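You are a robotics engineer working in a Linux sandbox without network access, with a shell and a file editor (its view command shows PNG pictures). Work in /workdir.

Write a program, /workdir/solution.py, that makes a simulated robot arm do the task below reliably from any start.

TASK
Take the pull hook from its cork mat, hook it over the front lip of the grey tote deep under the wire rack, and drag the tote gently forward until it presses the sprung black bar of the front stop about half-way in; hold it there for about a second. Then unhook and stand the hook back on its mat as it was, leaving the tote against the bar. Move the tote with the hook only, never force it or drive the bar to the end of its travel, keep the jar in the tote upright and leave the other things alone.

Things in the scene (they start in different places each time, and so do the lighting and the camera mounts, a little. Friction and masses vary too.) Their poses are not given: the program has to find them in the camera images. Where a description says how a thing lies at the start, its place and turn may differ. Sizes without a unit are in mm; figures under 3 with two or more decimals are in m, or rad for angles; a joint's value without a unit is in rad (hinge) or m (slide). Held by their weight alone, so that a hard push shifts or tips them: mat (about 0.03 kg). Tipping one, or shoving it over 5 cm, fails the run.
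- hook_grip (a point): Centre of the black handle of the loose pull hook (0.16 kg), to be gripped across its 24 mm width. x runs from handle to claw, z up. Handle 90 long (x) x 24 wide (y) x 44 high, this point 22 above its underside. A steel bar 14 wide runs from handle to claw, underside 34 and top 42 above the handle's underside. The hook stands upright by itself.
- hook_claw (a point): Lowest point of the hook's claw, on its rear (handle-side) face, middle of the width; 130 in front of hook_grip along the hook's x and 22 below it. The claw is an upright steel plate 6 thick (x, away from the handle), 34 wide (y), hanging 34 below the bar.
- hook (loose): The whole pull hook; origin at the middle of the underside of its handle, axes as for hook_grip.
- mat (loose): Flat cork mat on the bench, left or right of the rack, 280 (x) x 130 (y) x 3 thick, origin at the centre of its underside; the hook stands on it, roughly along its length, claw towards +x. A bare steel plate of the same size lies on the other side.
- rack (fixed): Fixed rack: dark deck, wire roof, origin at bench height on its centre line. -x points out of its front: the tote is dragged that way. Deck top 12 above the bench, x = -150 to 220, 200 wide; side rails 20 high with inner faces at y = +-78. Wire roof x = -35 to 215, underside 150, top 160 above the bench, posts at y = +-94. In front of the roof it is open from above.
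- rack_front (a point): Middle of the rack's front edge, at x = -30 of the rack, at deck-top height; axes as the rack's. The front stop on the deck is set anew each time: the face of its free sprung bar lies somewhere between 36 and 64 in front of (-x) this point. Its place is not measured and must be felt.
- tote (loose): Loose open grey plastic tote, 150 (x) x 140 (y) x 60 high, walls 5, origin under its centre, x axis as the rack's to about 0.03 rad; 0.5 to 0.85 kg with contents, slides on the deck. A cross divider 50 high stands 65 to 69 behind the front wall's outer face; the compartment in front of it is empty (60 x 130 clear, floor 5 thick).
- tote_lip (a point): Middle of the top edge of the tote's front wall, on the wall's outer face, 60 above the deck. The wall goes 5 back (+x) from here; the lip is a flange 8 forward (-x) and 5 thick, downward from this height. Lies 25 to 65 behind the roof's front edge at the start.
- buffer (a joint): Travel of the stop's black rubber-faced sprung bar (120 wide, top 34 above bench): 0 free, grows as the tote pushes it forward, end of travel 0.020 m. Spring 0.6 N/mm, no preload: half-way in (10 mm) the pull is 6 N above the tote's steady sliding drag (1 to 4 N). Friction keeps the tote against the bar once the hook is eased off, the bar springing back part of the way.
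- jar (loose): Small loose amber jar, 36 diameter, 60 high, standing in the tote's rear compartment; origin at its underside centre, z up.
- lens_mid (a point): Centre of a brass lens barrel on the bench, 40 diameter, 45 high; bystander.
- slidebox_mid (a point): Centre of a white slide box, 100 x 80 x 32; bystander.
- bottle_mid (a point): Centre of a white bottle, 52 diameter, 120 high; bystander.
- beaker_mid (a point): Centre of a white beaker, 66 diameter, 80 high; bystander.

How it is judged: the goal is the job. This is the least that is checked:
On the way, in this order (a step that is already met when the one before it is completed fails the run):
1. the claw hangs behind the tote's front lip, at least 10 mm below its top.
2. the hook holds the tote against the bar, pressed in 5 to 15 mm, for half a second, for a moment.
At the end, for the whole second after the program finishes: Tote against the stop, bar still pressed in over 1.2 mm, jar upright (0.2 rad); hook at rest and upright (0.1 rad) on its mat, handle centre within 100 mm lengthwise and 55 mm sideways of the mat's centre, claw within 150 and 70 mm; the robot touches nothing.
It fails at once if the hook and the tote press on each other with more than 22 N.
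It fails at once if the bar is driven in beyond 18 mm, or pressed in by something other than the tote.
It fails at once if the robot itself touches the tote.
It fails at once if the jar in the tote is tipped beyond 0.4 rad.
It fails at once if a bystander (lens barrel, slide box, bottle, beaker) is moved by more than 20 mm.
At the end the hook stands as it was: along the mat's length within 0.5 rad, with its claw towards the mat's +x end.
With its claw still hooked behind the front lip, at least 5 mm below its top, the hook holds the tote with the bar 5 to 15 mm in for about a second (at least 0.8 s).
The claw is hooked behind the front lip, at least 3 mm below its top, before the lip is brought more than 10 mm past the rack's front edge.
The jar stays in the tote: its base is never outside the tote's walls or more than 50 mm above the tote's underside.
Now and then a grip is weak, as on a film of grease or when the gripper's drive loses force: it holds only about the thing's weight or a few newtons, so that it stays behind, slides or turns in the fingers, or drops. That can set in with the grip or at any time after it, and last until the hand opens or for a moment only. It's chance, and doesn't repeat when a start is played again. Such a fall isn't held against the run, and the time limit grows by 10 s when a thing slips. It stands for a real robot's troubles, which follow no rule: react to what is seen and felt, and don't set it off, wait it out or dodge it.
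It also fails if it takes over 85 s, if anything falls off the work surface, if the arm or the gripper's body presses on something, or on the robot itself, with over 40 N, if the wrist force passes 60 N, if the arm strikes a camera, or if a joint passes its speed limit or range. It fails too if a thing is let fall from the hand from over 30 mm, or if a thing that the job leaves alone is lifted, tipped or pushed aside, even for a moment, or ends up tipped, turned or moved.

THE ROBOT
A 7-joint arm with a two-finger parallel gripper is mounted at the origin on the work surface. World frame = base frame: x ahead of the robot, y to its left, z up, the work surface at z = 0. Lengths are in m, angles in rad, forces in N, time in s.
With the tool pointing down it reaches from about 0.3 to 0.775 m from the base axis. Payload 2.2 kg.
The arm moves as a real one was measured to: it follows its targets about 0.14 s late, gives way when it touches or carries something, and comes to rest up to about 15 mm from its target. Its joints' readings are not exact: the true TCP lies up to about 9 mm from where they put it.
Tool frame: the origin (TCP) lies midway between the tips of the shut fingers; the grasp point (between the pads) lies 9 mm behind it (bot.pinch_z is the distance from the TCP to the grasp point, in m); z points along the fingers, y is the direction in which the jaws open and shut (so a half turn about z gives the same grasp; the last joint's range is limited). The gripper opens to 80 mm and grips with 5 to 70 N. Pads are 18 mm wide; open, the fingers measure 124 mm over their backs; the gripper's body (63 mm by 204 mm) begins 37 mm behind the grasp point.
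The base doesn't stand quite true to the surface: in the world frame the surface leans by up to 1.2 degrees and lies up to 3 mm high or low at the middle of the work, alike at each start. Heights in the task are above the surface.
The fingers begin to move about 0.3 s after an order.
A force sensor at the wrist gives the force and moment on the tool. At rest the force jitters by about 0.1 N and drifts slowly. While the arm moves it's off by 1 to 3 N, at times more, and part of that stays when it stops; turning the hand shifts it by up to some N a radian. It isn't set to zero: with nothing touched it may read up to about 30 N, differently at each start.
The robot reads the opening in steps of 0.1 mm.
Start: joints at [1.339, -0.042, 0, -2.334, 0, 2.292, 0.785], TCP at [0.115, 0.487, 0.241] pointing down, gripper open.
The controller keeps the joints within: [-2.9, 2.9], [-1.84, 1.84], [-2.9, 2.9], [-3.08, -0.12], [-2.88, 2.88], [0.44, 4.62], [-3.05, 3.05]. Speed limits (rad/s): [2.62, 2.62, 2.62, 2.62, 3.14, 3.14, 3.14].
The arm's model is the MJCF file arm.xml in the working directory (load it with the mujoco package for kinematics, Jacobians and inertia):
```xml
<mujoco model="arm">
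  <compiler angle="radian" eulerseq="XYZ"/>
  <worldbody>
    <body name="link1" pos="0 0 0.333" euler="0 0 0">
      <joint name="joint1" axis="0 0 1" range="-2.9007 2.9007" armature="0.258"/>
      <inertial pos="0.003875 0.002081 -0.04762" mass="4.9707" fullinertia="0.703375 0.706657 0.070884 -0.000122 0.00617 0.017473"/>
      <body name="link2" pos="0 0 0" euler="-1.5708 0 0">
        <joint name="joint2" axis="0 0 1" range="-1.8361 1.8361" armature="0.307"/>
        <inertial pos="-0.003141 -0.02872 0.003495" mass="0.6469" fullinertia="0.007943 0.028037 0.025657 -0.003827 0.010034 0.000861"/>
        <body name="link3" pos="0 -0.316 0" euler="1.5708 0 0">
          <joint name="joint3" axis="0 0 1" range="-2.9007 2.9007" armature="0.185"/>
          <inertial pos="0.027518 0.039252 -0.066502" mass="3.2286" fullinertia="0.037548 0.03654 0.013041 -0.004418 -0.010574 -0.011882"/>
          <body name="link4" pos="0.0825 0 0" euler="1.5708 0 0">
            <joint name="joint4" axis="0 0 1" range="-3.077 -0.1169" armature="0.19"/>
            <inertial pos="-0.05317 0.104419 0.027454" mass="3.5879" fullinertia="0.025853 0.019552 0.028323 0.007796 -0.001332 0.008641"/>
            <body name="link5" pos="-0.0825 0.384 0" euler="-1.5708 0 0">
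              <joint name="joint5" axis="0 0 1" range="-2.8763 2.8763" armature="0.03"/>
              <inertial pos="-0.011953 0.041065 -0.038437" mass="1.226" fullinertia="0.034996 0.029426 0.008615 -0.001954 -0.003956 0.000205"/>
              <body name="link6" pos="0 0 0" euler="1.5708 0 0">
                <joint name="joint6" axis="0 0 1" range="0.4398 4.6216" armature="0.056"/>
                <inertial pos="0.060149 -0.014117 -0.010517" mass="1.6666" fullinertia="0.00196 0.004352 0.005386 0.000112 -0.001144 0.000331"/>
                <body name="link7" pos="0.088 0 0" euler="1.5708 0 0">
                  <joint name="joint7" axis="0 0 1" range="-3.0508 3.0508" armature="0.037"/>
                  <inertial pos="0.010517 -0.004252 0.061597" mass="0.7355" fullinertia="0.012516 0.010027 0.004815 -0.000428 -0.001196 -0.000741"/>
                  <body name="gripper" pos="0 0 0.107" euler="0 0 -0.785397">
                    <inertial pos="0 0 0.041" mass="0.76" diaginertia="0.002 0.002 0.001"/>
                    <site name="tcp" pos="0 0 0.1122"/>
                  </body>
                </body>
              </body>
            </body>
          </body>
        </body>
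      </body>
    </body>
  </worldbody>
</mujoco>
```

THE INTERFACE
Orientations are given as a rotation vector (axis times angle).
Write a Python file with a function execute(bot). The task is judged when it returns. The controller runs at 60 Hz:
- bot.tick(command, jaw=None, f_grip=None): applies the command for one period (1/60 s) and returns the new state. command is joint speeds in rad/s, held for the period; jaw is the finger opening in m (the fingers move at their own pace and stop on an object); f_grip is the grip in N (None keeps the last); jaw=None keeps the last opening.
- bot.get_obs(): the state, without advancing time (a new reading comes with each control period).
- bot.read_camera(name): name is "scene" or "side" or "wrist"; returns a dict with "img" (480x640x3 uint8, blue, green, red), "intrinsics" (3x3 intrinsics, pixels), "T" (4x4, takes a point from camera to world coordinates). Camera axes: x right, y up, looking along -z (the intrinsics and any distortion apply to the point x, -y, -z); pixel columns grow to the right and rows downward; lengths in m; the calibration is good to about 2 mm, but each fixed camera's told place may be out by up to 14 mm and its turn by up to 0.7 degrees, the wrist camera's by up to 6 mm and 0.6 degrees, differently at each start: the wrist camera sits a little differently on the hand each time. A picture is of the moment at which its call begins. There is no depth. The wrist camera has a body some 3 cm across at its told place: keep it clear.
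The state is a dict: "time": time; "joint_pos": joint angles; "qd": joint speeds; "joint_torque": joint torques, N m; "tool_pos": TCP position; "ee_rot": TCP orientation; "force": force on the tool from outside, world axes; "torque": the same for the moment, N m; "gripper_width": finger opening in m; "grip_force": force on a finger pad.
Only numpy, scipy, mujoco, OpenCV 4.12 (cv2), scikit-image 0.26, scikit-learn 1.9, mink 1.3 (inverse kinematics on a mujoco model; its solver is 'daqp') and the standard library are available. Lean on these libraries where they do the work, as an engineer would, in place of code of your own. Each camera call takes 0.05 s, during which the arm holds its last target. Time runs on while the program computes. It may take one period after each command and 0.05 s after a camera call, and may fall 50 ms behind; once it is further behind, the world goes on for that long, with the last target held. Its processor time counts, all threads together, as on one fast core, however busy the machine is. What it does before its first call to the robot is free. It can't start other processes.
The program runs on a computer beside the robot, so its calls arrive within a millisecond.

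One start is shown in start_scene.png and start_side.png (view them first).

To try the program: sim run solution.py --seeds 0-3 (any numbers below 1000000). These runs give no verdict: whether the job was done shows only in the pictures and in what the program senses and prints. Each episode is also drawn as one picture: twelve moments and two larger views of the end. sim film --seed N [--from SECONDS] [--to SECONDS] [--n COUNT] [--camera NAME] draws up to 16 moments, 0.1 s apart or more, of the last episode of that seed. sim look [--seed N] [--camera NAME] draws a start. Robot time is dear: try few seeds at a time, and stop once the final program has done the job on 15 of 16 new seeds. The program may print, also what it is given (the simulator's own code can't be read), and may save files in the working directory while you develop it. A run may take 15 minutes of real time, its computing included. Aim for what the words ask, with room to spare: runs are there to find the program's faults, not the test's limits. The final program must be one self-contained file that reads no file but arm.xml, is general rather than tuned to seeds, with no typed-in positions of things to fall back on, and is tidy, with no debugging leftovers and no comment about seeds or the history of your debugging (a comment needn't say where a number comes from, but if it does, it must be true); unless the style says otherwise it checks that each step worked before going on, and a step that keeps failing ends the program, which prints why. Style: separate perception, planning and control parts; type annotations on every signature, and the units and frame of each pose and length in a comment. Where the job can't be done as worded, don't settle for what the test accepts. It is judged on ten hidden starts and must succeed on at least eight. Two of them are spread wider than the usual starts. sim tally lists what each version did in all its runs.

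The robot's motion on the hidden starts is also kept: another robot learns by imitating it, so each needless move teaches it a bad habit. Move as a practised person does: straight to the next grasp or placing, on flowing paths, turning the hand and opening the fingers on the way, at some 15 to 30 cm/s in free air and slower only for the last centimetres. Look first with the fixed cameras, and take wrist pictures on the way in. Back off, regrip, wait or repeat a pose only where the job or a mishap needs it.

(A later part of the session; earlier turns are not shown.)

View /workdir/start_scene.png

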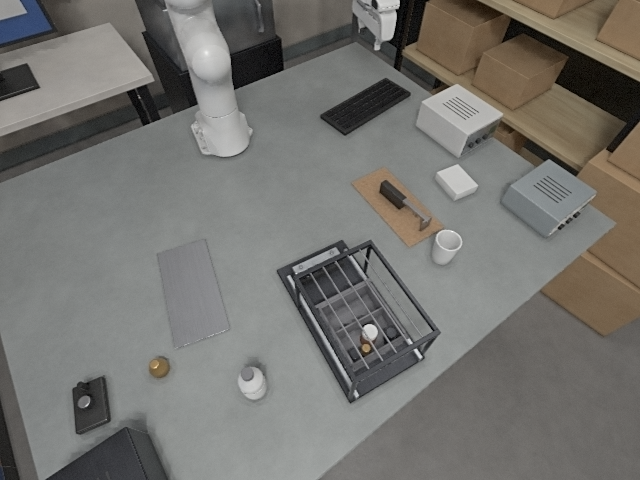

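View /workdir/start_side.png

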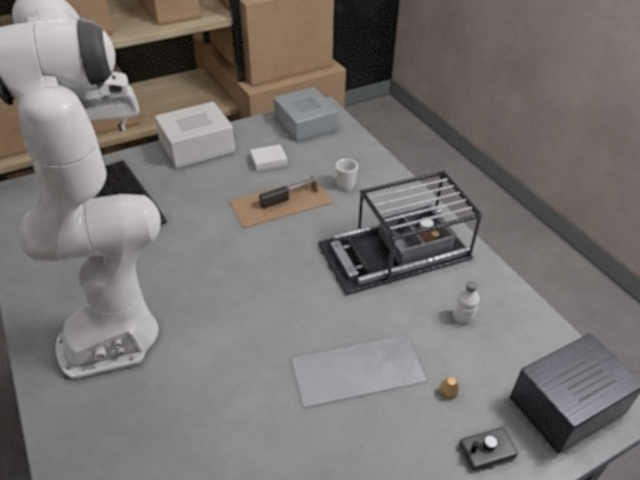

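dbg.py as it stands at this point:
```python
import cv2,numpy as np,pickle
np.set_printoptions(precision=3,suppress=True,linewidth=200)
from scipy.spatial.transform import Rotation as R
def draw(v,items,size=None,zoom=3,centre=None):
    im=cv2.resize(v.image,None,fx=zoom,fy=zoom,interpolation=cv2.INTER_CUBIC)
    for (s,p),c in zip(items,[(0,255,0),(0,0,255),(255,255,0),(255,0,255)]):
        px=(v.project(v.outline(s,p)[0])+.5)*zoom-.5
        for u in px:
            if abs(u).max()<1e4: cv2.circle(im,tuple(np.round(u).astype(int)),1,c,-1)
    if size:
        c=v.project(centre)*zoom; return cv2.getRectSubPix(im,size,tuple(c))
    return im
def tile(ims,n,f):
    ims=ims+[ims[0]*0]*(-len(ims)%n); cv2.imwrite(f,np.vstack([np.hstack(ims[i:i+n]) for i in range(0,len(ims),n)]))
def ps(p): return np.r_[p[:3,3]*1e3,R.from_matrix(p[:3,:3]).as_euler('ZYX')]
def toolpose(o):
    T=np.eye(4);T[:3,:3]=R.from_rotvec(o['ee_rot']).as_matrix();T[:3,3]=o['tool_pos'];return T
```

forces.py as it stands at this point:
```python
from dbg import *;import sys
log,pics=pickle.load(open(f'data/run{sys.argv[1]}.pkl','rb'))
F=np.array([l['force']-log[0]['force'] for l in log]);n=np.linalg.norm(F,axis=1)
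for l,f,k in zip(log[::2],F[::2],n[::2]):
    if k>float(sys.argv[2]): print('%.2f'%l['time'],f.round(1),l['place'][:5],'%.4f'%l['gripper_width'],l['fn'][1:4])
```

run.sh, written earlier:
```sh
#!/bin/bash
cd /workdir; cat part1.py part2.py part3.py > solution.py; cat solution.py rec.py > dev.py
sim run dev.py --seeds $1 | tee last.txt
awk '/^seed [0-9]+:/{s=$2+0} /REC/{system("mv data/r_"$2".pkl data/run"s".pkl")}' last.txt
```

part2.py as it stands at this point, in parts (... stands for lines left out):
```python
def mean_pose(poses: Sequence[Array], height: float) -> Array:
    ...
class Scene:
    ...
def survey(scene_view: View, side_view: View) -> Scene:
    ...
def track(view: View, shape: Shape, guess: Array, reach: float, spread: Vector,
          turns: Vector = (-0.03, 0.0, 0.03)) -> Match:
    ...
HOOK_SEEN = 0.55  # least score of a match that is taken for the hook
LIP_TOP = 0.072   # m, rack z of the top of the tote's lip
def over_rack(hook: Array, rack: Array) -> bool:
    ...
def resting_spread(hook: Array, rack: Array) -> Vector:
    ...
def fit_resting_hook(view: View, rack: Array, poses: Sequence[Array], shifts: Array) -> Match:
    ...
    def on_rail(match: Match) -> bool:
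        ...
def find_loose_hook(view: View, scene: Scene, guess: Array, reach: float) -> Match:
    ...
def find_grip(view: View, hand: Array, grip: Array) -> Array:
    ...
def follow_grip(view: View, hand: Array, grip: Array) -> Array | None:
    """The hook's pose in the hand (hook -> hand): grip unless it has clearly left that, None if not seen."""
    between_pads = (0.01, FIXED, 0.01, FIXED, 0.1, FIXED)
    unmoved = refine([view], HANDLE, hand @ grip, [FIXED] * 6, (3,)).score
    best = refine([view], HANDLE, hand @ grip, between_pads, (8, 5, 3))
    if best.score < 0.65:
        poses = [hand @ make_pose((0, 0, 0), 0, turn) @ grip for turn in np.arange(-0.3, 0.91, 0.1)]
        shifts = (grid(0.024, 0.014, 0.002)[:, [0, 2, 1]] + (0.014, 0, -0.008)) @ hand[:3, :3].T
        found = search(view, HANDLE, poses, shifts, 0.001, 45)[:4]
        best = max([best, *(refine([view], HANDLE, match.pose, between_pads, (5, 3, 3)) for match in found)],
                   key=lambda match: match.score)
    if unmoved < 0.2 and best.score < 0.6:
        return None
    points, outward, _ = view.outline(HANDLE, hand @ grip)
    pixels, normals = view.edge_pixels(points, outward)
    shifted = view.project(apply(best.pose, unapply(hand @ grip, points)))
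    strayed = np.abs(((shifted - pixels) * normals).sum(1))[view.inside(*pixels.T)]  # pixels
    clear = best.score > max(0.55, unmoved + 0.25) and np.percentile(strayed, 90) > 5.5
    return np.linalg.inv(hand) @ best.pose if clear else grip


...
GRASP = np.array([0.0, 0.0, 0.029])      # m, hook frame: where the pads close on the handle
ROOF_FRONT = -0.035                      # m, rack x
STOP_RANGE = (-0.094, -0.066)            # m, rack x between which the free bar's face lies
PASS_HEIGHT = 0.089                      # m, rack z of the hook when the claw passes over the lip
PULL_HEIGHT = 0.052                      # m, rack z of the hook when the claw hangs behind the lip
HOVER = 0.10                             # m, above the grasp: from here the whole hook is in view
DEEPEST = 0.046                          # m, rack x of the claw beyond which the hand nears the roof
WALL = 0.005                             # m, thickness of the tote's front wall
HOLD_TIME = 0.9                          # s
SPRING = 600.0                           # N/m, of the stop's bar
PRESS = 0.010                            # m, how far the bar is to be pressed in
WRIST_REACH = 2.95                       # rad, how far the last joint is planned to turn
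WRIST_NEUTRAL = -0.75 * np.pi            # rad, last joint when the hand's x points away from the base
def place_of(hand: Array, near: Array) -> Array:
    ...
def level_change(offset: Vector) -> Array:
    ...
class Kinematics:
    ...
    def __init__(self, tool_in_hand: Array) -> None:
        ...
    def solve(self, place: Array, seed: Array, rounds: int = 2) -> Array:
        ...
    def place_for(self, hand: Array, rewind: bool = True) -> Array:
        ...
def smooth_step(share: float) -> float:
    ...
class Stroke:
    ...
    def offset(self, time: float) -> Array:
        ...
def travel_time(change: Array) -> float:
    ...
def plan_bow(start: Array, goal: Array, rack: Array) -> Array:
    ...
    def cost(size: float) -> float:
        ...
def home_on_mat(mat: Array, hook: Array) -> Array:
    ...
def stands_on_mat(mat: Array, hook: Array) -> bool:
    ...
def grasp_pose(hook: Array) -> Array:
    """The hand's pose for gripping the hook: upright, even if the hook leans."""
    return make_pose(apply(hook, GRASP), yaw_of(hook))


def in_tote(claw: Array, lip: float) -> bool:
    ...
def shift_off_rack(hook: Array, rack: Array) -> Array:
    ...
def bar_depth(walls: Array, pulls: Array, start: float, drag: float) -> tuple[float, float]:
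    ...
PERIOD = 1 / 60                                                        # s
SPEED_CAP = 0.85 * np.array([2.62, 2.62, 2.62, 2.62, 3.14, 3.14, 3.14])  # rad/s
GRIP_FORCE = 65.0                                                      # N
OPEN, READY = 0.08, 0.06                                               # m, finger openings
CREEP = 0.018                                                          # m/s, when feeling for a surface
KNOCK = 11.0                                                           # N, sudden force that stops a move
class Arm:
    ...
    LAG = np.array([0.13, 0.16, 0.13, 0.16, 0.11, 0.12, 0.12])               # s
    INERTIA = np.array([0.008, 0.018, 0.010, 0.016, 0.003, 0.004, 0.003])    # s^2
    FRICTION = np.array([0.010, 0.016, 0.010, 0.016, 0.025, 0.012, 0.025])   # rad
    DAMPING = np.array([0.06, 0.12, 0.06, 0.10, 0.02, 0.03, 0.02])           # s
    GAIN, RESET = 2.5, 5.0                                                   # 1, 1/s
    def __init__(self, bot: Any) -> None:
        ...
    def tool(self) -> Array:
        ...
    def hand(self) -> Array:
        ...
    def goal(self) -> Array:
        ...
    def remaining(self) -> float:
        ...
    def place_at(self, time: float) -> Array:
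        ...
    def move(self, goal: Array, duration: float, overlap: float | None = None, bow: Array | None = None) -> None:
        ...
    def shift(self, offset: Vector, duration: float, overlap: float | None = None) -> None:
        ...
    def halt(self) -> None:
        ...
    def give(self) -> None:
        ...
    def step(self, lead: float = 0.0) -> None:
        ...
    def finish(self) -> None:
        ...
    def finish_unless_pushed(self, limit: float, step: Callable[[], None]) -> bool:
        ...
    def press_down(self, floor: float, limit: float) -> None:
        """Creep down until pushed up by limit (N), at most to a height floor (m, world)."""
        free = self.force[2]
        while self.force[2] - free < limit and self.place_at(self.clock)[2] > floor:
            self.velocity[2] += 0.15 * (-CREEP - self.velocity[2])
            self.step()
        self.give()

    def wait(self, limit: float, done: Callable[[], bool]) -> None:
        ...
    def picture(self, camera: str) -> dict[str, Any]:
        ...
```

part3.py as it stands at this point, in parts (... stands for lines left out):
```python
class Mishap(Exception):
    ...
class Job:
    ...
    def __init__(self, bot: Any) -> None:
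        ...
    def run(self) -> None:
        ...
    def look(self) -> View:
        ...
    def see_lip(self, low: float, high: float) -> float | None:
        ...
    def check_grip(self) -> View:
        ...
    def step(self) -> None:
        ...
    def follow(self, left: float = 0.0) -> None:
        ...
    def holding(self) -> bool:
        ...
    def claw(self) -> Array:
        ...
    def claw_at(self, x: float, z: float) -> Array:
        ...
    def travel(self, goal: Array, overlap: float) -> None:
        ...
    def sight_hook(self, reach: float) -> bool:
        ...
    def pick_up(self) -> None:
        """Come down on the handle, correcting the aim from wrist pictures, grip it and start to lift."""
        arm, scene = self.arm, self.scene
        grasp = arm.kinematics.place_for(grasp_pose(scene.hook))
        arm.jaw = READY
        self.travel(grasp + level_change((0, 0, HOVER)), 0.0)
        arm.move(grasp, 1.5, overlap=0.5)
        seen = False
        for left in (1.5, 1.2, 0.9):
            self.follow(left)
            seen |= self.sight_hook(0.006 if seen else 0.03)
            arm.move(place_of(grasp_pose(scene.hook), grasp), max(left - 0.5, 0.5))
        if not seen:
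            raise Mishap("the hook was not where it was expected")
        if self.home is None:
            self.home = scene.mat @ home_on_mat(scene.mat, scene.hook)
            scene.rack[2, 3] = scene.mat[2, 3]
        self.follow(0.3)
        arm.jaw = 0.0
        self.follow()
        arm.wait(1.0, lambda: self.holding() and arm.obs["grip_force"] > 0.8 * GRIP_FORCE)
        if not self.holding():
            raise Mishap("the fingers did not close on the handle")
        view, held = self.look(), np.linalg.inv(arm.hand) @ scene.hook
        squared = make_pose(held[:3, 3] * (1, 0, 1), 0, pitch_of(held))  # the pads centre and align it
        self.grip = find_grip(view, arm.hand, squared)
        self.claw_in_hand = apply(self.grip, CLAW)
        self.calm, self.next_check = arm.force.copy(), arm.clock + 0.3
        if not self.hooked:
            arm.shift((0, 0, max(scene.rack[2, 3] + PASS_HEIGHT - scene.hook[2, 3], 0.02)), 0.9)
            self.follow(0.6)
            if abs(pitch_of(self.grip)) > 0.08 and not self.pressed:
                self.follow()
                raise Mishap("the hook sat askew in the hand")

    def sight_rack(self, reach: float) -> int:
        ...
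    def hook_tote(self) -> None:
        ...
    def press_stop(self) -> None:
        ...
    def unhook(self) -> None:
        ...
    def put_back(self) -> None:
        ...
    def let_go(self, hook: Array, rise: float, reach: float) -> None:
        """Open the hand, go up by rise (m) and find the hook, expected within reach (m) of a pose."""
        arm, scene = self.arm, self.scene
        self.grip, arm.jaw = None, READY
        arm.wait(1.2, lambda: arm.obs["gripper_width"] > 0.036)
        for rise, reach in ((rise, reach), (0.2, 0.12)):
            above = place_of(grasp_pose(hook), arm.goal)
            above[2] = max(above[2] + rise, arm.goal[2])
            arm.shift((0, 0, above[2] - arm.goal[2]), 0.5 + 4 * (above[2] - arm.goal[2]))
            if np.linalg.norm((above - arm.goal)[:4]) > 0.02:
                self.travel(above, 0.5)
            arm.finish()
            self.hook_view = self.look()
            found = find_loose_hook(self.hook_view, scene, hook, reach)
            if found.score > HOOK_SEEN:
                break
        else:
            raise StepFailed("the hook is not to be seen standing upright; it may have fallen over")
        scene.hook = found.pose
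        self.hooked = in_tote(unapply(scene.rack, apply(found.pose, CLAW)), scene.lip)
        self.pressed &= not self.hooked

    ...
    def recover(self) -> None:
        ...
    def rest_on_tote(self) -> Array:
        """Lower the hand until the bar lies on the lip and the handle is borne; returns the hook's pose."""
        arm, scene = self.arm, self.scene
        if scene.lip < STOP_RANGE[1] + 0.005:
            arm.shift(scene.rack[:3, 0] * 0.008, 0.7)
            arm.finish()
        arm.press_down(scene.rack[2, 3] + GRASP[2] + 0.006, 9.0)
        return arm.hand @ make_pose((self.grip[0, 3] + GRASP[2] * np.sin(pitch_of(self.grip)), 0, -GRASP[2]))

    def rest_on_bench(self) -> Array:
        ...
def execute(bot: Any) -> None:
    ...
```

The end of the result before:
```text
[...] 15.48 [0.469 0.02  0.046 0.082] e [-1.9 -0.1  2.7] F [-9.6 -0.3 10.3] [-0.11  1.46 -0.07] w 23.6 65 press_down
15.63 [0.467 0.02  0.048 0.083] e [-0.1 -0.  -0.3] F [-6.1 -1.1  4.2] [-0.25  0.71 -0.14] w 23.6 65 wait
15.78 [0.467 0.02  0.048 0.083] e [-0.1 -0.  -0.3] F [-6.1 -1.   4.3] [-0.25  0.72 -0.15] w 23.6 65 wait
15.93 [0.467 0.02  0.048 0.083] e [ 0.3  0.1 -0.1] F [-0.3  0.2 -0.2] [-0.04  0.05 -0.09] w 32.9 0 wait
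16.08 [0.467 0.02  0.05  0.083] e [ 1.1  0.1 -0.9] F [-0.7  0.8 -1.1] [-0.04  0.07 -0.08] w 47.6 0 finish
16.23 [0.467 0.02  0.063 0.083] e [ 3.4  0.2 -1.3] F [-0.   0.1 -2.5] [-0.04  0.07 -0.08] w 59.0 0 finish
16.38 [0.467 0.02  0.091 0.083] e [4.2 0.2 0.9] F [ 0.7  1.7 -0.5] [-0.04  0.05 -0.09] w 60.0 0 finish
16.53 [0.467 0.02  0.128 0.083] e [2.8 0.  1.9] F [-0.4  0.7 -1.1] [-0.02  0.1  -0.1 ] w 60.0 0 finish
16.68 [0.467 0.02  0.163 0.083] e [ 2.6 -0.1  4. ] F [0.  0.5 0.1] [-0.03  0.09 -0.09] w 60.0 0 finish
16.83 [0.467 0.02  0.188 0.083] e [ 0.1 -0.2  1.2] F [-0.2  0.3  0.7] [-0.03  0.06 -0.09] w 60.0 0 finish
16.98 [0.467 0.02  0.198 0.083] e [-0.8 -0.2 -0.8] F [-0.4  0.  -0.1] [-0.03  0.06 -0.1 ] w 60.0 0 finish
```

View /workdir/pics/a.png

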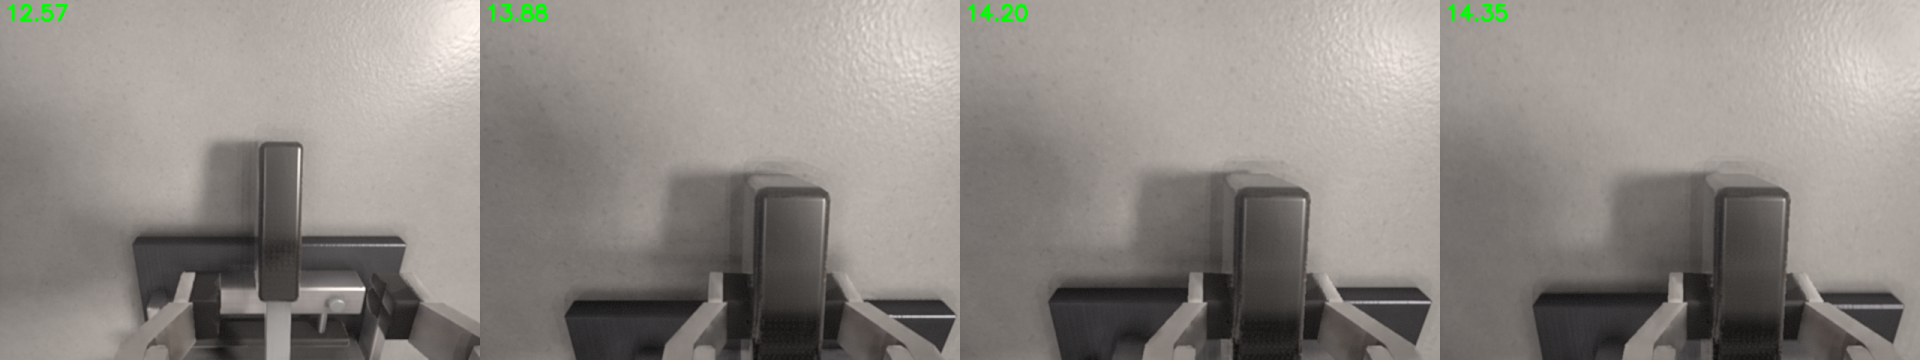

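```bash
cd /workdir && python - <<'E'
p=open('part2.py').read()
p=p.replace('''    """The hand's pose for gripping the hook: upright, even if the hook leans."""
    return make_pose(apply(hook, GRASP), yaw_of(hook))
''','''    """The hand's pose for gripping the hook: upright, unless the hook is propped up at one end."""
    pitch = pitch_of(hook)
    return make_pose(apply(hook, GRASP), yaw_of(hook), pitch if abs(pitch) > 0.04 else 0.0)


def above(place: Array, rise: float) -> Array:
    """The place of an upright hand, rise (m) above another."""
    return place * (1, 1, 1, 1, 0, 0, 1) + level_change((0, 0, rise))
''')
p=p.replace('''        """Creep down until pushed up by limit (N), at most to a height floor (m, world)."""
        free = self.force[2]
        while self.force[2] - free < limit and self.place_at(self.clock)[2] > floor:
''','''        """Creep down until pushed up by limit (N) or wedged, at most to a height floor (m, world)."""
        free = self.force.copy()
        while (self.force[2] - free[2] < limit and np.linalg.norm(self.force - free) < KNOCK
               and self.place_at(self.clock)[2] > floor):
''')
open('part2.py','w').write(p)
q=open('part3.py').read()
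q=q.replace("self.travel(grasp + level_change((0, 0, HOVER)), 0.0)","self.travel(above(grasp, HOVER), 0.0)")
q=q.replace('''            if abs(pitch_of(self.grip)) > 0.08 and not self.pressed:
                self.follow()
                raise Mishap("the hook sat askew in the hand")
''','')
q=q.replace('''            above = place_of(grasp_pose(hook), arm.goal)
            above[2] = max(above[2] + rise, arm.goal[2])
            arm.shift((0, 0, above[2] - arm.goal[2]), 0.5 + 4 * (above[2] - arm.goal[2]))
            if np.linalg.norm((above - arm.goal)[:4]) > 0.02:
                self.travel(above, 0.5)
''','''            lookout = above(place_of(grasp_pose(hook), arm.goal), rise)
            lookout[2] = max(lookout[2], arm.goal[2])
            arm.shift((0, 0, lookout[2] - arm.goal[2]), 0.5 + 4 * (lookout[2] - arm.goal[2]))
            if np.linalg.norm((lookout - arm.goal)[:4]) > 0.02 or abs(arm.goal[4]) > 0.1:
                self.travel(lookout, 0.5)
''')
q=q.replace('''            if found.score > HOOK_SEEN:
                break
        else:
            raise StepFailed("the hook is not''','''            if found.score > HOOK_SEEN:
                break
            if self.hooked:  # it may have stayed behind on the tote
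                hook = scene.rack @ make_pose((scene.lip + 0.01, 0, 0.035) - CLAW)
        else:
            raise StepFailed("the hook is not''')
q=q.replace('''        if scene.lip < STOP_RANGE[1] + 0.005:
''','''        if scene.lip < STOP_RANGE[1] + 0.005 and arm.hand[2, 3] - scene.rack[2, 3] > 0.07:  # ease off the spring
''')
open('part3.py','w').write(q)
E
echo '{"bbda2e":["press_stop",2.0,0.03,0.3],"672558":["press_stop",3.2,0.0241,99],"cf216b":["hook_tote",1.7,0.03,0.3],"from":9,"n":58}' > inject.json; ./run.sh 3,5,9 | grep -v drawn
```

```text
seed 3: ran (30.58 s, 0.92 s of it while the program computed)
  peaks (forces smoothed over 0.04 s; joint_speed as a share of its limit): {'wrist_N': 10.42, 'joint_speed': 0.69}
  printed:
    DBG grip [  1.402  -0.881 -28.697   0.      0.002  -0.   ]
    INJ ['hook_tote', 1.7, 0.03, 0.3] 7.7-8.0
    At 8.1 s the hook fell out of the fingers.
    DBG slip None
    DBG lip 0.020999999999999873 0.021999999999999926
    DBG loose 0.74 rack [-196.004  -15.272   -3.443   -0.318   -0.119   -0.021] mat [ -47.553 -257.688    2.914] lip 0.021
    DBG grip [ -2.306   1.532 -26.971  -0.002   0.01   -0.   ]
    DBG slip [ -4.515   1.536 -27.503  -0.002   0.047  -0.   ]
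    Held the tote against the bar with 10.3 N; its sliding drag was 4.0 N.
    DBG lip -0.09680326593756905 -0.10180326593756901
    DBG loose 0.74 rack [-186.589 -243.851   14.197   -2.936   -0.002    0.002] mat [-84.424 -26.713   0.298] lip -0.102
    Done: the hook stands on its mat again.
    REC cf216b
seed 5: ran (40.45 s, 2.0 s of it while the program computed)
  peaks (forces smoothed over 0.04 s; joint_speed as a share of its limit): {'wrist_N': 32.36, 'joint_speed': 0.95}
  printed:
    DBG grip [ -0.356   0.177 -28.339   0.     -0.     -0.   ]
    DBG slip None
    At 13.0 s the hook was no longer to be seen in the fingers.
    DBG slip None
    DBG lip -0.10976764202423936 -0.1037676420242394
    INJ ['press_stop', 3.2, 0.0241, 99] 12.3-15.1
    DBG loose 0.74 rack [-212.614    2.78    11.67    -0.018   -0.246    0.015] mat [-17.227 370.875   0.052] lip -0.110
    DBG grip [ -2.393   0.497 -28.375  -0.001   0.005  -0.   ]
    At 19.3 s the hand met something.
    DBG lip -0.1117676420242393 -0.10976764202423936
    DBG loose 0.73 rack [-213.085    4.321    9.893    0.028   -0.274    0.015] mat [-17.805 372.379   0.098] lip -0.112
    DBG grip [  4.82    0.11  -27.508   0.001  -0.002   0.   ]
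    At 24.7 s the hand met something.
    DBG slip [  2.822   0.108 -25.022   0.001   0.033   0.   ]
    DBG lip -0.1127676420242393 -0.1117676420242393
    DBG loose 0.71 rack [-214.612    7.216   10.86     0.057   -0.26     0.006] mat [-19.528 375.162   0.126] lip -0.113
    At 28.5 s the hand met something.
    DBG loose 0.74 rack [-213.221    5.667    9.182    0.075   -0.275    0.018] mat [-18.035 373.712   0.144] lip -0.113
    At 30.9 s the hand met something.
    DBG loose 0.75 rack [-210.147   -2.572   10.133    0.109   -0.269    0.004] mat [-14.397 365.706   0.178] lip -0.113
    At 33.4 s the hand met something.
    DBG loose 0.73 rack [-208.19    -3.302    9.572    0.1     -0.275    0.017] mat [-12.395 365.113   0.169] lip -0.113
    At 35.8 s the hand met something.
    DBG loose 0.51 rack [-230.558  -14.734   42.097   -0.019    0.184   -0.018] mat [-33.883 352.178   0.05 ] lip -0.113
    DBG loose 0.56 rack [-230.982  -11.545   39.704   -0.016    0.172    0.005] mat [-34.53  355.328   0.053] lip -0.113
    Stopped: too many mishaps in a row.
    REC 672558
seed 9: ran (23.43 s, 2.28 s of it while the program computed)
  peaks (forces smoothed over 0.04 s; joint_speed as a share of its limit): {'wrist_N': 12.19, 'joint_speed': 0.95}
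  printed:
    DBG grip [  0.576  -0.198 -28.873  -0.001   0.005  -0.   ]
    INJ ['press_stop', 2.0, 0.03, 0.3] 9.4-9.8
    At 9.8 s the hook fell out of the fingers.
    DBG lip -0.06321566191563474 -0.06821566191563472
    DBG loose 0.74 rack [-178.175    1.205    9.52     0.001   -0.268    0.006] mat [ -14.46  -264.984    0.013] lip -0.063
    DBG grip [ -2.958   0.    -31.326   0.     -0.019   0.   ]
    DBG slip None
    At 14.2 s the hook was no longer to be seen in the fingers.
    DBG slip [  4.321  -0.    -29.968   0.     -0.018   0.   ]
    DBG lip -0.06721566191563472 -0.06321566191563474
    DBG loose 0.72 rack [-170.729    2.956    9.711    0.008   -0.287    0.022] mat [  -7.038 -263.141    0.021] lip -0.067
    At 18.2 s the hand met something.
    DBG loose 0.52 rack [-120.254  -73.378    2.355    0.154   -0.033    0.003] mat [  44.399 -338.848    0.167] lip -0.067
    DBG loose 0.50 rack [-106.522   73.8     27.19    -0.222   -0.429    0.002] mat [  56.239 -191.492   -0.21 ] lip -0.067
    Stopped: the hook is not to be seen standing upright; it may have fallen over.
    REC bbda2e
3 run
```

```bash
cd /workdir && python - <<'E'
from dbg import *
for k,a,b in ((9,12,14.4),(9,17,18.4),(5,11.8,13.2),(5,17.5,19.5),(5,27.5,28.7)):
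    log,pics=pickle.load(open(f'data/run{k}.pkl','rb'));print(k)
    for l in log[::8]:
        if a<l['time']<b:
            T=toolpose(l);h=T[:3,3]-T[:3,2]*.0088
            print('%.2f'%l['time'],l['place'][[0,1,2,4]],((h-l['place'][:3])*1e3).round(0),(l['force']-log[0]['force']).round(0),l['joint_pos'].round(2),'%.1f'%(l['gripper_width']*1e3))
E
```

```text
9
12.15 [ 0.456  0.019  0.176 -0.004] [-7. -0. -7.] [-2.  1. -2.] [ 0.04 -0.01 -0.   -2.55  0.    2.52 -2.4 ] 60.0
12.28 [ 0.458  0.019  0.148 -0.015] [-3. -0. -5.] [ 1.  0. -0.] [ 0.04  0.06 -0.   -2.55  0.    2.62 -2.4 ] 60.0
12.47 [ 0.459  0.02   0.124 -0.05 ] [-3. -0. -4.] [-2.  1. -1.] [ 0.04  0.12  0.   -2.57  0.01  2.73 -2.4 ] 60.0
12.60 [ 0.459  0.02   0.11  -0.088] [-4. -1. -2.] [-1.  1. -1.] [ 0.04  0.15  0.   -2.6   0.01  2.82 -2.41] 60.0
12.78 [ 0.459  0.02   0.087 -0.148] [-4. -1. -3.] [-1. -0. -2.] [ 0.04  0.22  0.   -2.63  0.03  2.98 -2.43] 60.0
12.92 [ 0.459  0.02   0.072 -0.19 ] [-1. -0. -1.] [-1.  0.  0.] [ 0.05  0.27  0.   -2.64  0.09  3.09 -2.47] 60.0
13.05 [ 0.459  0.02   0.058 -0.226] [4. 7. 3.] [-5. -5. -2.] [ 0.1   0.32  0.01 -2.63  0.28  3.19 -2.66] 60.0
13.18 [ 0.459  0.02   0.049 -0.25 ] [31. 52. 16.] [2. 1. 2.] [ 0.25  0.37  0.02 -2.53  0.63  3.2  -2.92] 60.0
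13.32 [ 0.459  0.02   0.044 -0.263] [11. 36.  9.] [-4. -1. -1.] [ 0.24  0.38  0.04 -2.55  0.8   3.23 -2.98] 60.0
13.45 [ 0.459  0.02   0.043 -0.267] [ 3. -9.  3.] [-4. -2.  3.] [ 0.12  0.39  0.05 -2.58  0.75  3.23 -3.02] 60.0
13.58 [ 0.459  0.02   0.043 -0.267] [ 3. -1.  3.] [-1.  2. -1.] [ 0.14  0.39  0.05 -2.57  0.75  3.22 -3.01] 55.2
13.72 [ 0.459  0.02   0.043 -0.267] [4. 5. 4.] [-0.  2.  0.] [ 0.15  0.39  0.05 -2.57  0.76  3.23 -3.  ] 42.6
13.85 [ 0.459  0.02   0.043 -0.267] [ 3. -1.  3.] [-1. -0. -2.] [ 0.15  0.39  0.05 -2.58  0.76  3.23 -3.01] 29.4
14.03 [ 0.459  0.02   0.043 -0.264] [ 3. -1.  3.] [-2.  0. -1.] [ 0.15  0.38  0.05 -2.58  0.76  3.23 -3.01] 24.2
14.17 [ 0.46   0.02   0.046 -0.248] [ 2. -0.  2.] [-2. -0. -3.] [ 0.16  0.38  0.03 -2.58  0.75  3.21 -3.01] 24.2
14.35 [ 0.461  0.02   0.051 -0.215] [0. 0. 2.] [-2. -2. -3.] [ 0.2   0.35 -0.02 -2.57  0.73  3.14 -3.  ] 23.6
9
17.02 [ 0.465  0.02   0.175 -0.002] [-9. -0. -8.] [-1.  0. -1.] [ 0.04  0.01  0.   -2.53 -0.    2.52 -2.39] 60.0
17.15 [ 0.466  0.021  0.151 -0.012] [-6.  0. -6.] [ 0.  0. -0.] [ 0.04  0.07  0.   -2.53 -0.    2.59 -2.4 ] 60.0
17.33 [ 0.466  0.021  0.126 -0.044] [-4.  0. -4.] [-1.  0. -3.] [ 0.04  0.13  0.   -2.55  0.    2.71 -2.4 ] 60.0
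17.47 [ 0.466  0.021  0.113 -0.082] [-4. -0. -2.] [-0.  1.  1.] [ 0.04  0.15  0.   -2.57  0.01  2.79 -2.41] 60.0
17.65 [ 0.466  0.021  0.09  -0.145] [-5. -0. -4.] [-2. -0. -1.] [ 0.05  0.22  0.   -2.61  0.03  2.96 -2.43] 60.0
17.78 [ 0.466  0.021  0.074 -0.194] [-2.  1. -2.] [-0. -0.  0.] [ 0.06  0.27  0.   -2.62  0.08  3.08 -2.47] 60.0
17.92 [ 0.466  0.021  0.06  -0.236] [4. 8. 3.] [-5. -7. -2.] [ 0.11  0.33  0.01 -2.62  0.29  3.19 -2.67] 60.0
18.05 [ 0.466  0.021  0.05  -0.265] [28. 57. 15.] [ 3. -1.  1.] [ 0.26  0.38  0.01 -2.51  0.63  3.2  -2.93] 60.0
18.18 [ 0.466  0.021  0.045 -0.28 ] [10. 50. 10.] [-5. 16.  5.] [ 0.26  0.39  0.05 -2.54  0.79  3.24 -2.98] 60.0
18.32 [ 0.476  0.072  0.055 -0.288] [  5. -45.  -0.] [ 0. -9.  2.] [ 0.16  0.39  0.05 -2.54  0.77  3.24 -2.99] 60.0
5
11.92 [0.413 0.103 0.086 0.001] [ 0.  0. -0.] [ 4. -1. -2.] [ 0.24  0.16  0.   -2.64 -0.    2.8  -2.04] 23.6
12.10 [0.409 0.104 0.086 0.001] [-0.  0. -0.] [ 4. -1. -2.] [ 0.25  0.16  0.   -2.65 -0.    2.81 -2.03] 23.6
12.23 [0.406 0.104 0.086 0.001] [ 0.  0. -0.] [ 4. -1. -2.] [ 0.25  0.15  0.   -2.66 -0.    2.81 -2.03] 23.6
12.42 [0.402 0.104 0.086 0.001] [-0.  0. -0.] [ 4. -1. -2.] [ 0.25  0.14  0.   -2.67 -0.    2.82 -2.03] 23.6
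12.55 [0.399 0.104 0.086 0.001] [-0.  0. -0.] [ 3. -1. -3.] [ 0.26  0.14  0.   -2.68 -0.    2.82 -2.03] 23.6
12.73 [0.395 0.105 0.086 0.001] [ 1. -0. -0.] [ 5. -1. -3.] [ 0.26  0.13 -0.   -2.69 -0.    2.83 -2.02] 23.6
12.87 [0.392 0.105 0.086 0.001] [ 1. -0. -0.] [ 6. -1. -3.] [ 0.26  0.13 -0.   -2.7  -0.    2.83 -2.02] 23.6
13.00 [0.389 0.105 0.086 0.001] [-1. -0. -0.] [-1. -1. -1.] [ 0.26  0.12 -0.   -2.71 -0.    2.83 -2.02] 24.1
5
17.68 [ 0.397  0.107  0.093 -0.137] [-3. -1. -2.] [-2. -1. -2.] [ 0.23  0.1  -0.   -2.77 -0.25  2.99 -1.78] 60.0
17.81 [ 0.397  0.107  0.077 -0.174] [ 9. -4.  5.] [-1.  1.  0.] [ 0.16  0.17 -0.   -2.74 -0.53  3.07 -1.5 ] 60.0
17.94 [ 0.397  0.107  0.063 -0.204] [ 19. -10.   8.] [ 2. -3. -0.] [ 0.09  0.24 -0.   -2.67 -0.89  3.1  -1.17] 60.0
18.07 [ 0.397  0.107  0.052 -0.23 ] [13. -2.  4.] [ 1. -0. -0.] [ 0.07  0.3  -0.   -2.61 -1.25  3.11 -0.82] 60.0
18.21 [ 0.397  0.107  0.046 -0.245] [-3.  0. -1.] [-4. -1. -1.] [ 0.07  0.33 -0.   -2.57 -1.59  3.1  -0.61] 60.0
18.34 [ 0.397  0.107  0.044 -0.251] [-1. -0.  0.] [-0.  0.  1.] [ 0.07  0.33 -0.   -2.56 -1.62  3.1  -0.58] 60.0
18.48 [ 0.397  0.107  0.043 -0.251] [1. 0. 1.] [-0. -1. -0.] [ 0.07  0.33 -0.   -2.56 -1.63  3.1  -0.58] 57.9
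18.61 [ 0.397  0.107  0.043 -0.251] [1. 0. 1.] [-0. -1. -0.] [ 0.07  0.33 -0.   -2.56 -1.63  3.1  -0.58] 45.9
18.74 [ 0.397  0.107  0.043 -0.251] [1. 0. 1.] [-0. -1.  0.] [ 0.07  0.33 -0.   -2.56 -1.63  3.1  -0.58] 32.6
18.93 [ 0.397  0.107  0.043 -0.251] [0. 0. 1.] [-0. -1.  1.] [ 0.07  0.33 -0.   -2.56 -1.63  3.1  -0.58] 23.6
19.06 [ 0.397  0.107  0.045 -0.242] [ 0.  1. -1.] [-0. -1.  2.] [ 0.07  0.33 -0.   -2.57 -1.56  3.11 -0.64] 23.6
19.19 [ 0.398  0.107  0.049 -0.218] [-1.  1. -2.] [-0. -2.  2.] [ 0.07  0.31  0.   -2.61 -1.36  3.11 -0.84] 23.6
19.38 [ 0.392  0.107  0.054 -0.184] [-3.  3.  1.] [ 10. -12.  -2.] [ 0.11  0.26  0.   -2.69 -1.01  3.09 -1.22] 23.6
5
27.68 [ 0.392  0.111  0.169 -0.004] [-10.  -2.  -7.] [ 0. -2.  0.] [ 0.28 -0.13 -0.   -2.72  0.    2.57 -2.08] 60.0
27.82 [ 0.394  0.111  0.146 -0.019] [-6. -1. -5.] [-0. -1. -1.] [ 0.28 -0.06 -0.   -2.72 -0.01  2.66 -2.06] 60.0
28.00 [ 0.395  0.112  0.123 -0.059] [-4. -1. -4.] [-0. -1.  0.] [ 0.28  0.01 -0.   -2.74 -0.05  2.79 -2.02] 60.0
28.13 [ 0.395  0.112  0.108 -0.101] [-5. -2. -2.] [-0. -1.  1.] [ 0.27  0.04 -0.   -2.76 -0.11  2.89 -1.96] 60.0
28.32 [ 0.395  0.112  0.085 -0.164] [-1. -4. -1.] [-3.  1. -2.] [ 0.22  0.14 -0.   -2.77 -0.32  3.06 -1.76] 60.0
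28.45 [ 0.395  0.112  0.07  -0.207] [ 31. -21.  12.] [ 3. -4.  1.] [ 0.1   0.21 -0.   -2.69 -0.65  3.11 -1.45] 60.0
28.58 [ 0.436  0.089  0.076 -0.235] [-1. 10. -4.] [ 7.  0. 13.] [ 0.06  0.27 -0.   -2.62 -0.99  3.13 -1.14] 60.0
```

```bash
cd /workdir && python - <<'E'
p=open('part2.py').read()
p=p.replace('''upright, unless the hook is propped up at one end."""
    pitch = pitch_of(hook)
    return make_pose(apply(hook, GRASP), yaw_of(hook), pitch if abs(pitch) > 0.04 else 0.0)


def above(place: Array, rise: float) -> Array:
    """The place of an upright hand, rise (m) above another."""
    return place * (1, 1, 1, 1, 0, 0, 1) + level_change((0, 0, rise))
''','''upright even if the hook leans, as leaning the hand towards
    the base would take the wrist through its singularity.
    """
    return make_pose(apply(hook, GRASP), yaw_of(hook))
''')
p=p.replace('''    between_pads = (0.01, FIXED''','''    if pitch_of(grip) < -0.15:  # with the claw this high the handle's end mirrors the bench and has no outline
        return grip
    between_pads = (0.01, FIXED''')
open('part2.py','w').write(p)
q=open('part3.py').read()
q=q.replace("self.travel(above(grasp, HOVER), 0.0)","self.travel(grasp + level_change((0, 0, HOVER)), 0.0)")
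q=q.replace('''            self.follow(0.6)

    def sight_rack''','''            self.follow(0.6)
            if abs(pitch_of(self.grip)) > 0.15 and not self.pressed:
                self.follow()
                raise Mishap("the hook sat askew in the hand")

    def sight_rack''')
q=q.replace("above(place_of(grasp_pose(hook), arm.goal), rise)","place_of(grasp_pose(hook), arm.goal) + level_change((0, 0, rise))")
open('part3.py','w').write(q)
E
grep -n "askew" part3.py; ./run.sh 5,9 | grep -v drawn; python forces.py 5 12 | head -30
```

```text
170:                raise Mishap("the hook sat askew in the hand")
seed 5: ran (30.59 s, 0.53 s of it while the program computed)
  peaks (forces smoothed over 0.04 s; joint_speed as a share of its limit): {'wrist_N': 12.51, 'joint_speed': 0.81}
  printed:
    DBG grip [ -0.385   0.209 -28.197   0.      0.002  -0.   ]
    DBG slip None
    At 13.0 s the hook was no longer to be seen in the fingers.
    DBG slip None
    DBG lip -0.10975672249707231 -0.10375672249707235
    INJ ['press_stop', 3.2, 0.0241, 99] 12.3-16.5
    DBG loose 0.76 rack [-211.647    1.838   10.306   -0.01    -0.277    0.026] mat [-15.487 369.971   0.057] lip -0.110
    DBG grip [  8.1     0.899 -26.636  -0.002  -0.283   0.   ]
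    Held the tote against the bar with 10.3 N; its sliding drag was 4.0 N.
    DBG lip -0.1246787997894816 -0.10467879978948165
    DBG loose 0.81 rack [-235.011 -383.681    5.969    0.229   -0.001   -0.004] mat [-13.072 -16.251   0.296] lip -0.105
    Done: the hook stands on its mat again.
    REC 672558
seed 9: ran (24.63 s, 0.53 s of it while the program computed)
  peaks (forces smoothed over 0.04 s; joint_speed as a share of its limit): {'wrist_N': 11.46, 'joint_speed': 0.82}
  printed:
    DBG grip [  0.7    -0.213 -28.971  -0.001   0.004  -0.   ]
    INJ ['press_stop', 2.0, 0.03, 0.3] 9.4-9.7
    At 9.8 s the hook fell out of the fingers.
    DBG lip -0.06321012348561644 -0.06821012348561642
    DBG loose 0.74 rack [-180.003    1.175   12.653    0.003   -0.242    0.013] mat [ -16.266 -265.205    0.017] lip -0.063
    DBG grip [  7.537   0.763 -26.858  -0.002  -0.263   0.   ]
    Held the tote against the bar with 9.7 N; its sliding drag was 3.2 N.
    DBG lip -0.08225593413453697 -0.08425593413453691
    DBG loose 0.80 rack [-196.787  242.078    1.7      0.281   -0.001   -0.006] mat [-36.366 -24.546   0.295] lip -0.084
    Done: the hook stands on its mat again.
    REC bbda2e
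2 run
23.27 [10.4 -1.6 -6.4] [ 0.381  0.105  0.085 -0.072  0.283] 0.0236 ['step', 'follow', 'press_stop']
23.31 [10.5 -1.5 -6.4] [ 0.381  0.105  0.085 -0.072  0.283] 0.0236 ['step', 'follow', 'press_stop']
23.34 [10.6 -1.4 -6.3] [ 0.381  0.105  0.085 -0.072  0.283] 0.0236 ['step', 'follow', 'press_stop']
23.38 [10.7 -1.5 -6.2] [ 0.381  0.105  0.085 -0.072  0.283] 0.0236 ['step', 'follow', 'press_stop']
23.41 [10.9 -1.5 -6.4] [ 0.381  0.105  0.085 -0.072  0.283] 0.0236 ['step', 'follow', 'press_stop']
23.44 [10.9 -1.5 -6.3] [ 0.381  0.105  0.085 -0.072  0.283] 0.0236 ['step', 'follow', 'press_stop']
23.48 [10.7 -1.4 -6.1] [ 0.381  0.105  0.085 -0.072  0.283] 0.0236 ['step', 'follow', 'press_stop']
23.51 [10.9 -1.4 -6.1] [ 0.381  0.105  0.085 -0.072  0.283] 0.0236 ['step', 'follow', 'press_stop']
23.54 [10.8 -1.4 -6.3] [ 0.381  0.105  0.085 -0.072  0.283] 0.0236 ['step', 'follow', 'press_stop']
23.57 [10.8 -1.5 -6. ] [ 0.381  0.105  0.085 -0.072  0.283] 0.0236 ['picture', 'look', 'check_grip']
23.66 [11.  -1.3 -6.1] [ 0.381  0.105  0.085 -0.072  0.283] 0.0236 ['step', 'follow', 'press_stop']
23.69 [10.9 -1.3 -6. ] [ 0.381  0.105  0.085 -0.072  0.283] 0.0236 ['step', 'follow', 'press_stop']
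23.73 [10.9 -1.4 -6. ] [ 0.381  0.105  0.085 -0.072  0.283] 0.0236 ['step', 'follow', 'press_stop']
23.76 [10.9 -1.4 -6.1] [ 0.381  0.105  0.085 -0.072  0.283] 0.0236 ['step', 'follow', 'press_stop']
23.79 [10.9 -1.4 -6. ] [ 0.381  0.105  0.085 -0.072  0.283] 0.0236 ['step', 'follow', 'press_stop']
23.82 [11.  -1.2 -5.9] [ 0.381  0.105  0.085 -0.072  0.283] 0.0236 ['step', 'follow', 'press_stop']
23.86 [10.9 -1.3 -6. ] [ 0.381  0.105  0.085 -0.072  0.283] 0.0236 ['picture', 'look', 'check_grip']
23.94 [11.  -1.5 -6.1] [ 0.381  0.105  0.085 -0.072  0.283] 0.0236 ['step', 'follow', 'unhook']
23.98 [10.8 -1.4 -6.1] [ 0.381  0.105  0.085 -0.072  0.283] 0.0236 ['step', 'follow', 'unhook']
24.01 [10.7 -1.4 -6.2] [ 0.382  0.105  0.085 -0.072  0.283] 0.0236 ['step', 'follow', 'unhook']
24.04 [10.5 -1.4 -6. ] [ 0.382  0.105  0.085 -0.072  0.283] 0.0236 ['step', 'follow', 'unhook']
24.07 [10.2 -1.6 -6.2] [ 0.382  0.105  0.085 -0.072  0.283] 0.0236 ['step', 'follow', 'unhook']
```

```bash
cd /workdir && rm inject.json; cat part1.py part2.py part3.py > solution.py; wc -l solution.py; grep -n -i -E "DBG|seed[^:,]|debug" solution.py; awk 'length>120{print FILENAME": "FNR}' solution.py; python - <<'E'
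import ast,re
s=open('solution.py').read();t=ast.parse(s)
for n in ast.walk(t):
    if isinstance(n,ast.FunctionDef):
        if n.returns is None or any(a.annotation is None and a.arg!='self' for a in n.args.args): print('ann',n.name)
        if not ast.get_docstring(n): print('doc',n.name,n.lineno)
        if len(re.findall(r'\b'+n.name+r'\b',s))<2: print('unused',n.name)
for n in t.body:
    if isinstance(n,ast.Assign):
        for x in ast.walk(n.targets[0]):
            if isinstance(x,ast.Name) and len(re.findall(r'\b'+x.id+r'\b',s))<2: print('unused',x.id)
E
sim run solution.py --seeds 100-103
```

```text
1187 solution.py
547:        self.state.update(seed)
unused execute
doc __init__ 82
doc __init__ 163
doc on_rail 442
doc __init__ 537
doc cost 608
doc __init__ 693
doc __init__ 831
seed 100: ran (19.07 s, 0.54 s of it while the program computed)
  peaks (forces smoothed over 0.04 s; joint_speed as a share of its limit): {'wrist_N': 9.07, 'joint_speed': 0.78}
  printed:
    Held the tote against the bar with 8.8 N; its sliding drag was 3.1 N.
    Done: the hook stands on its mat again.
seed 101: ran (19.49 s, 0.54 s of it while the program computed)
  peaks (forces smoothed over 0.04 s; joint_speed as a share of its limit): {'wrist_N': 9.28, 'joint_speed': 0.78}
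  printed:
    Held the tote against the bar with 9.4 N; its sliding drag was 3.9 N.
    Done: the hook stands on its mat again.
seed 102: ran (29.93 s, 0.52 s of it while the program computed)
  peaks (forces smoothed over 0.04 s; joint_speed as a share of its limit): {'wrist_N': 15.22, 'joint_speed': 0.79}
  printed:
    At 4.7 s the grip went weak.
    At 10.2 s the grip went weak.
    Held the tote against the bar with 8.6 N; its sliding drag was 3.6 N.
    Done: the hook stands on its mat again.
seed 103: ran (19.03 s, 0.53 s of it while the program computed)
  peaks (forces smoothed over 0.04 s; joint_speed as a share of its limit): {'wrist_N': 10.48, 'joint_speed': 0.8}
  printed:
    Held the tote against the bar with 9.2 N; its sliding drag was 4.0 N.
    Done: the hook stands on its mat again.
seed 100 drawn, picture: /workdir/pics/film_50_100.png
seed 101 drawn, picture: /workdir/pics/film_50_101.png
seed 102 drawn, picture: /workdir/pics/film_50_102.png
seed 103 drawn, picture: /workdir/pics/film_50_103.png
4 run
```

View /workdir/pics/film_50_102.png

View /workdir/pics/film_50_100.png

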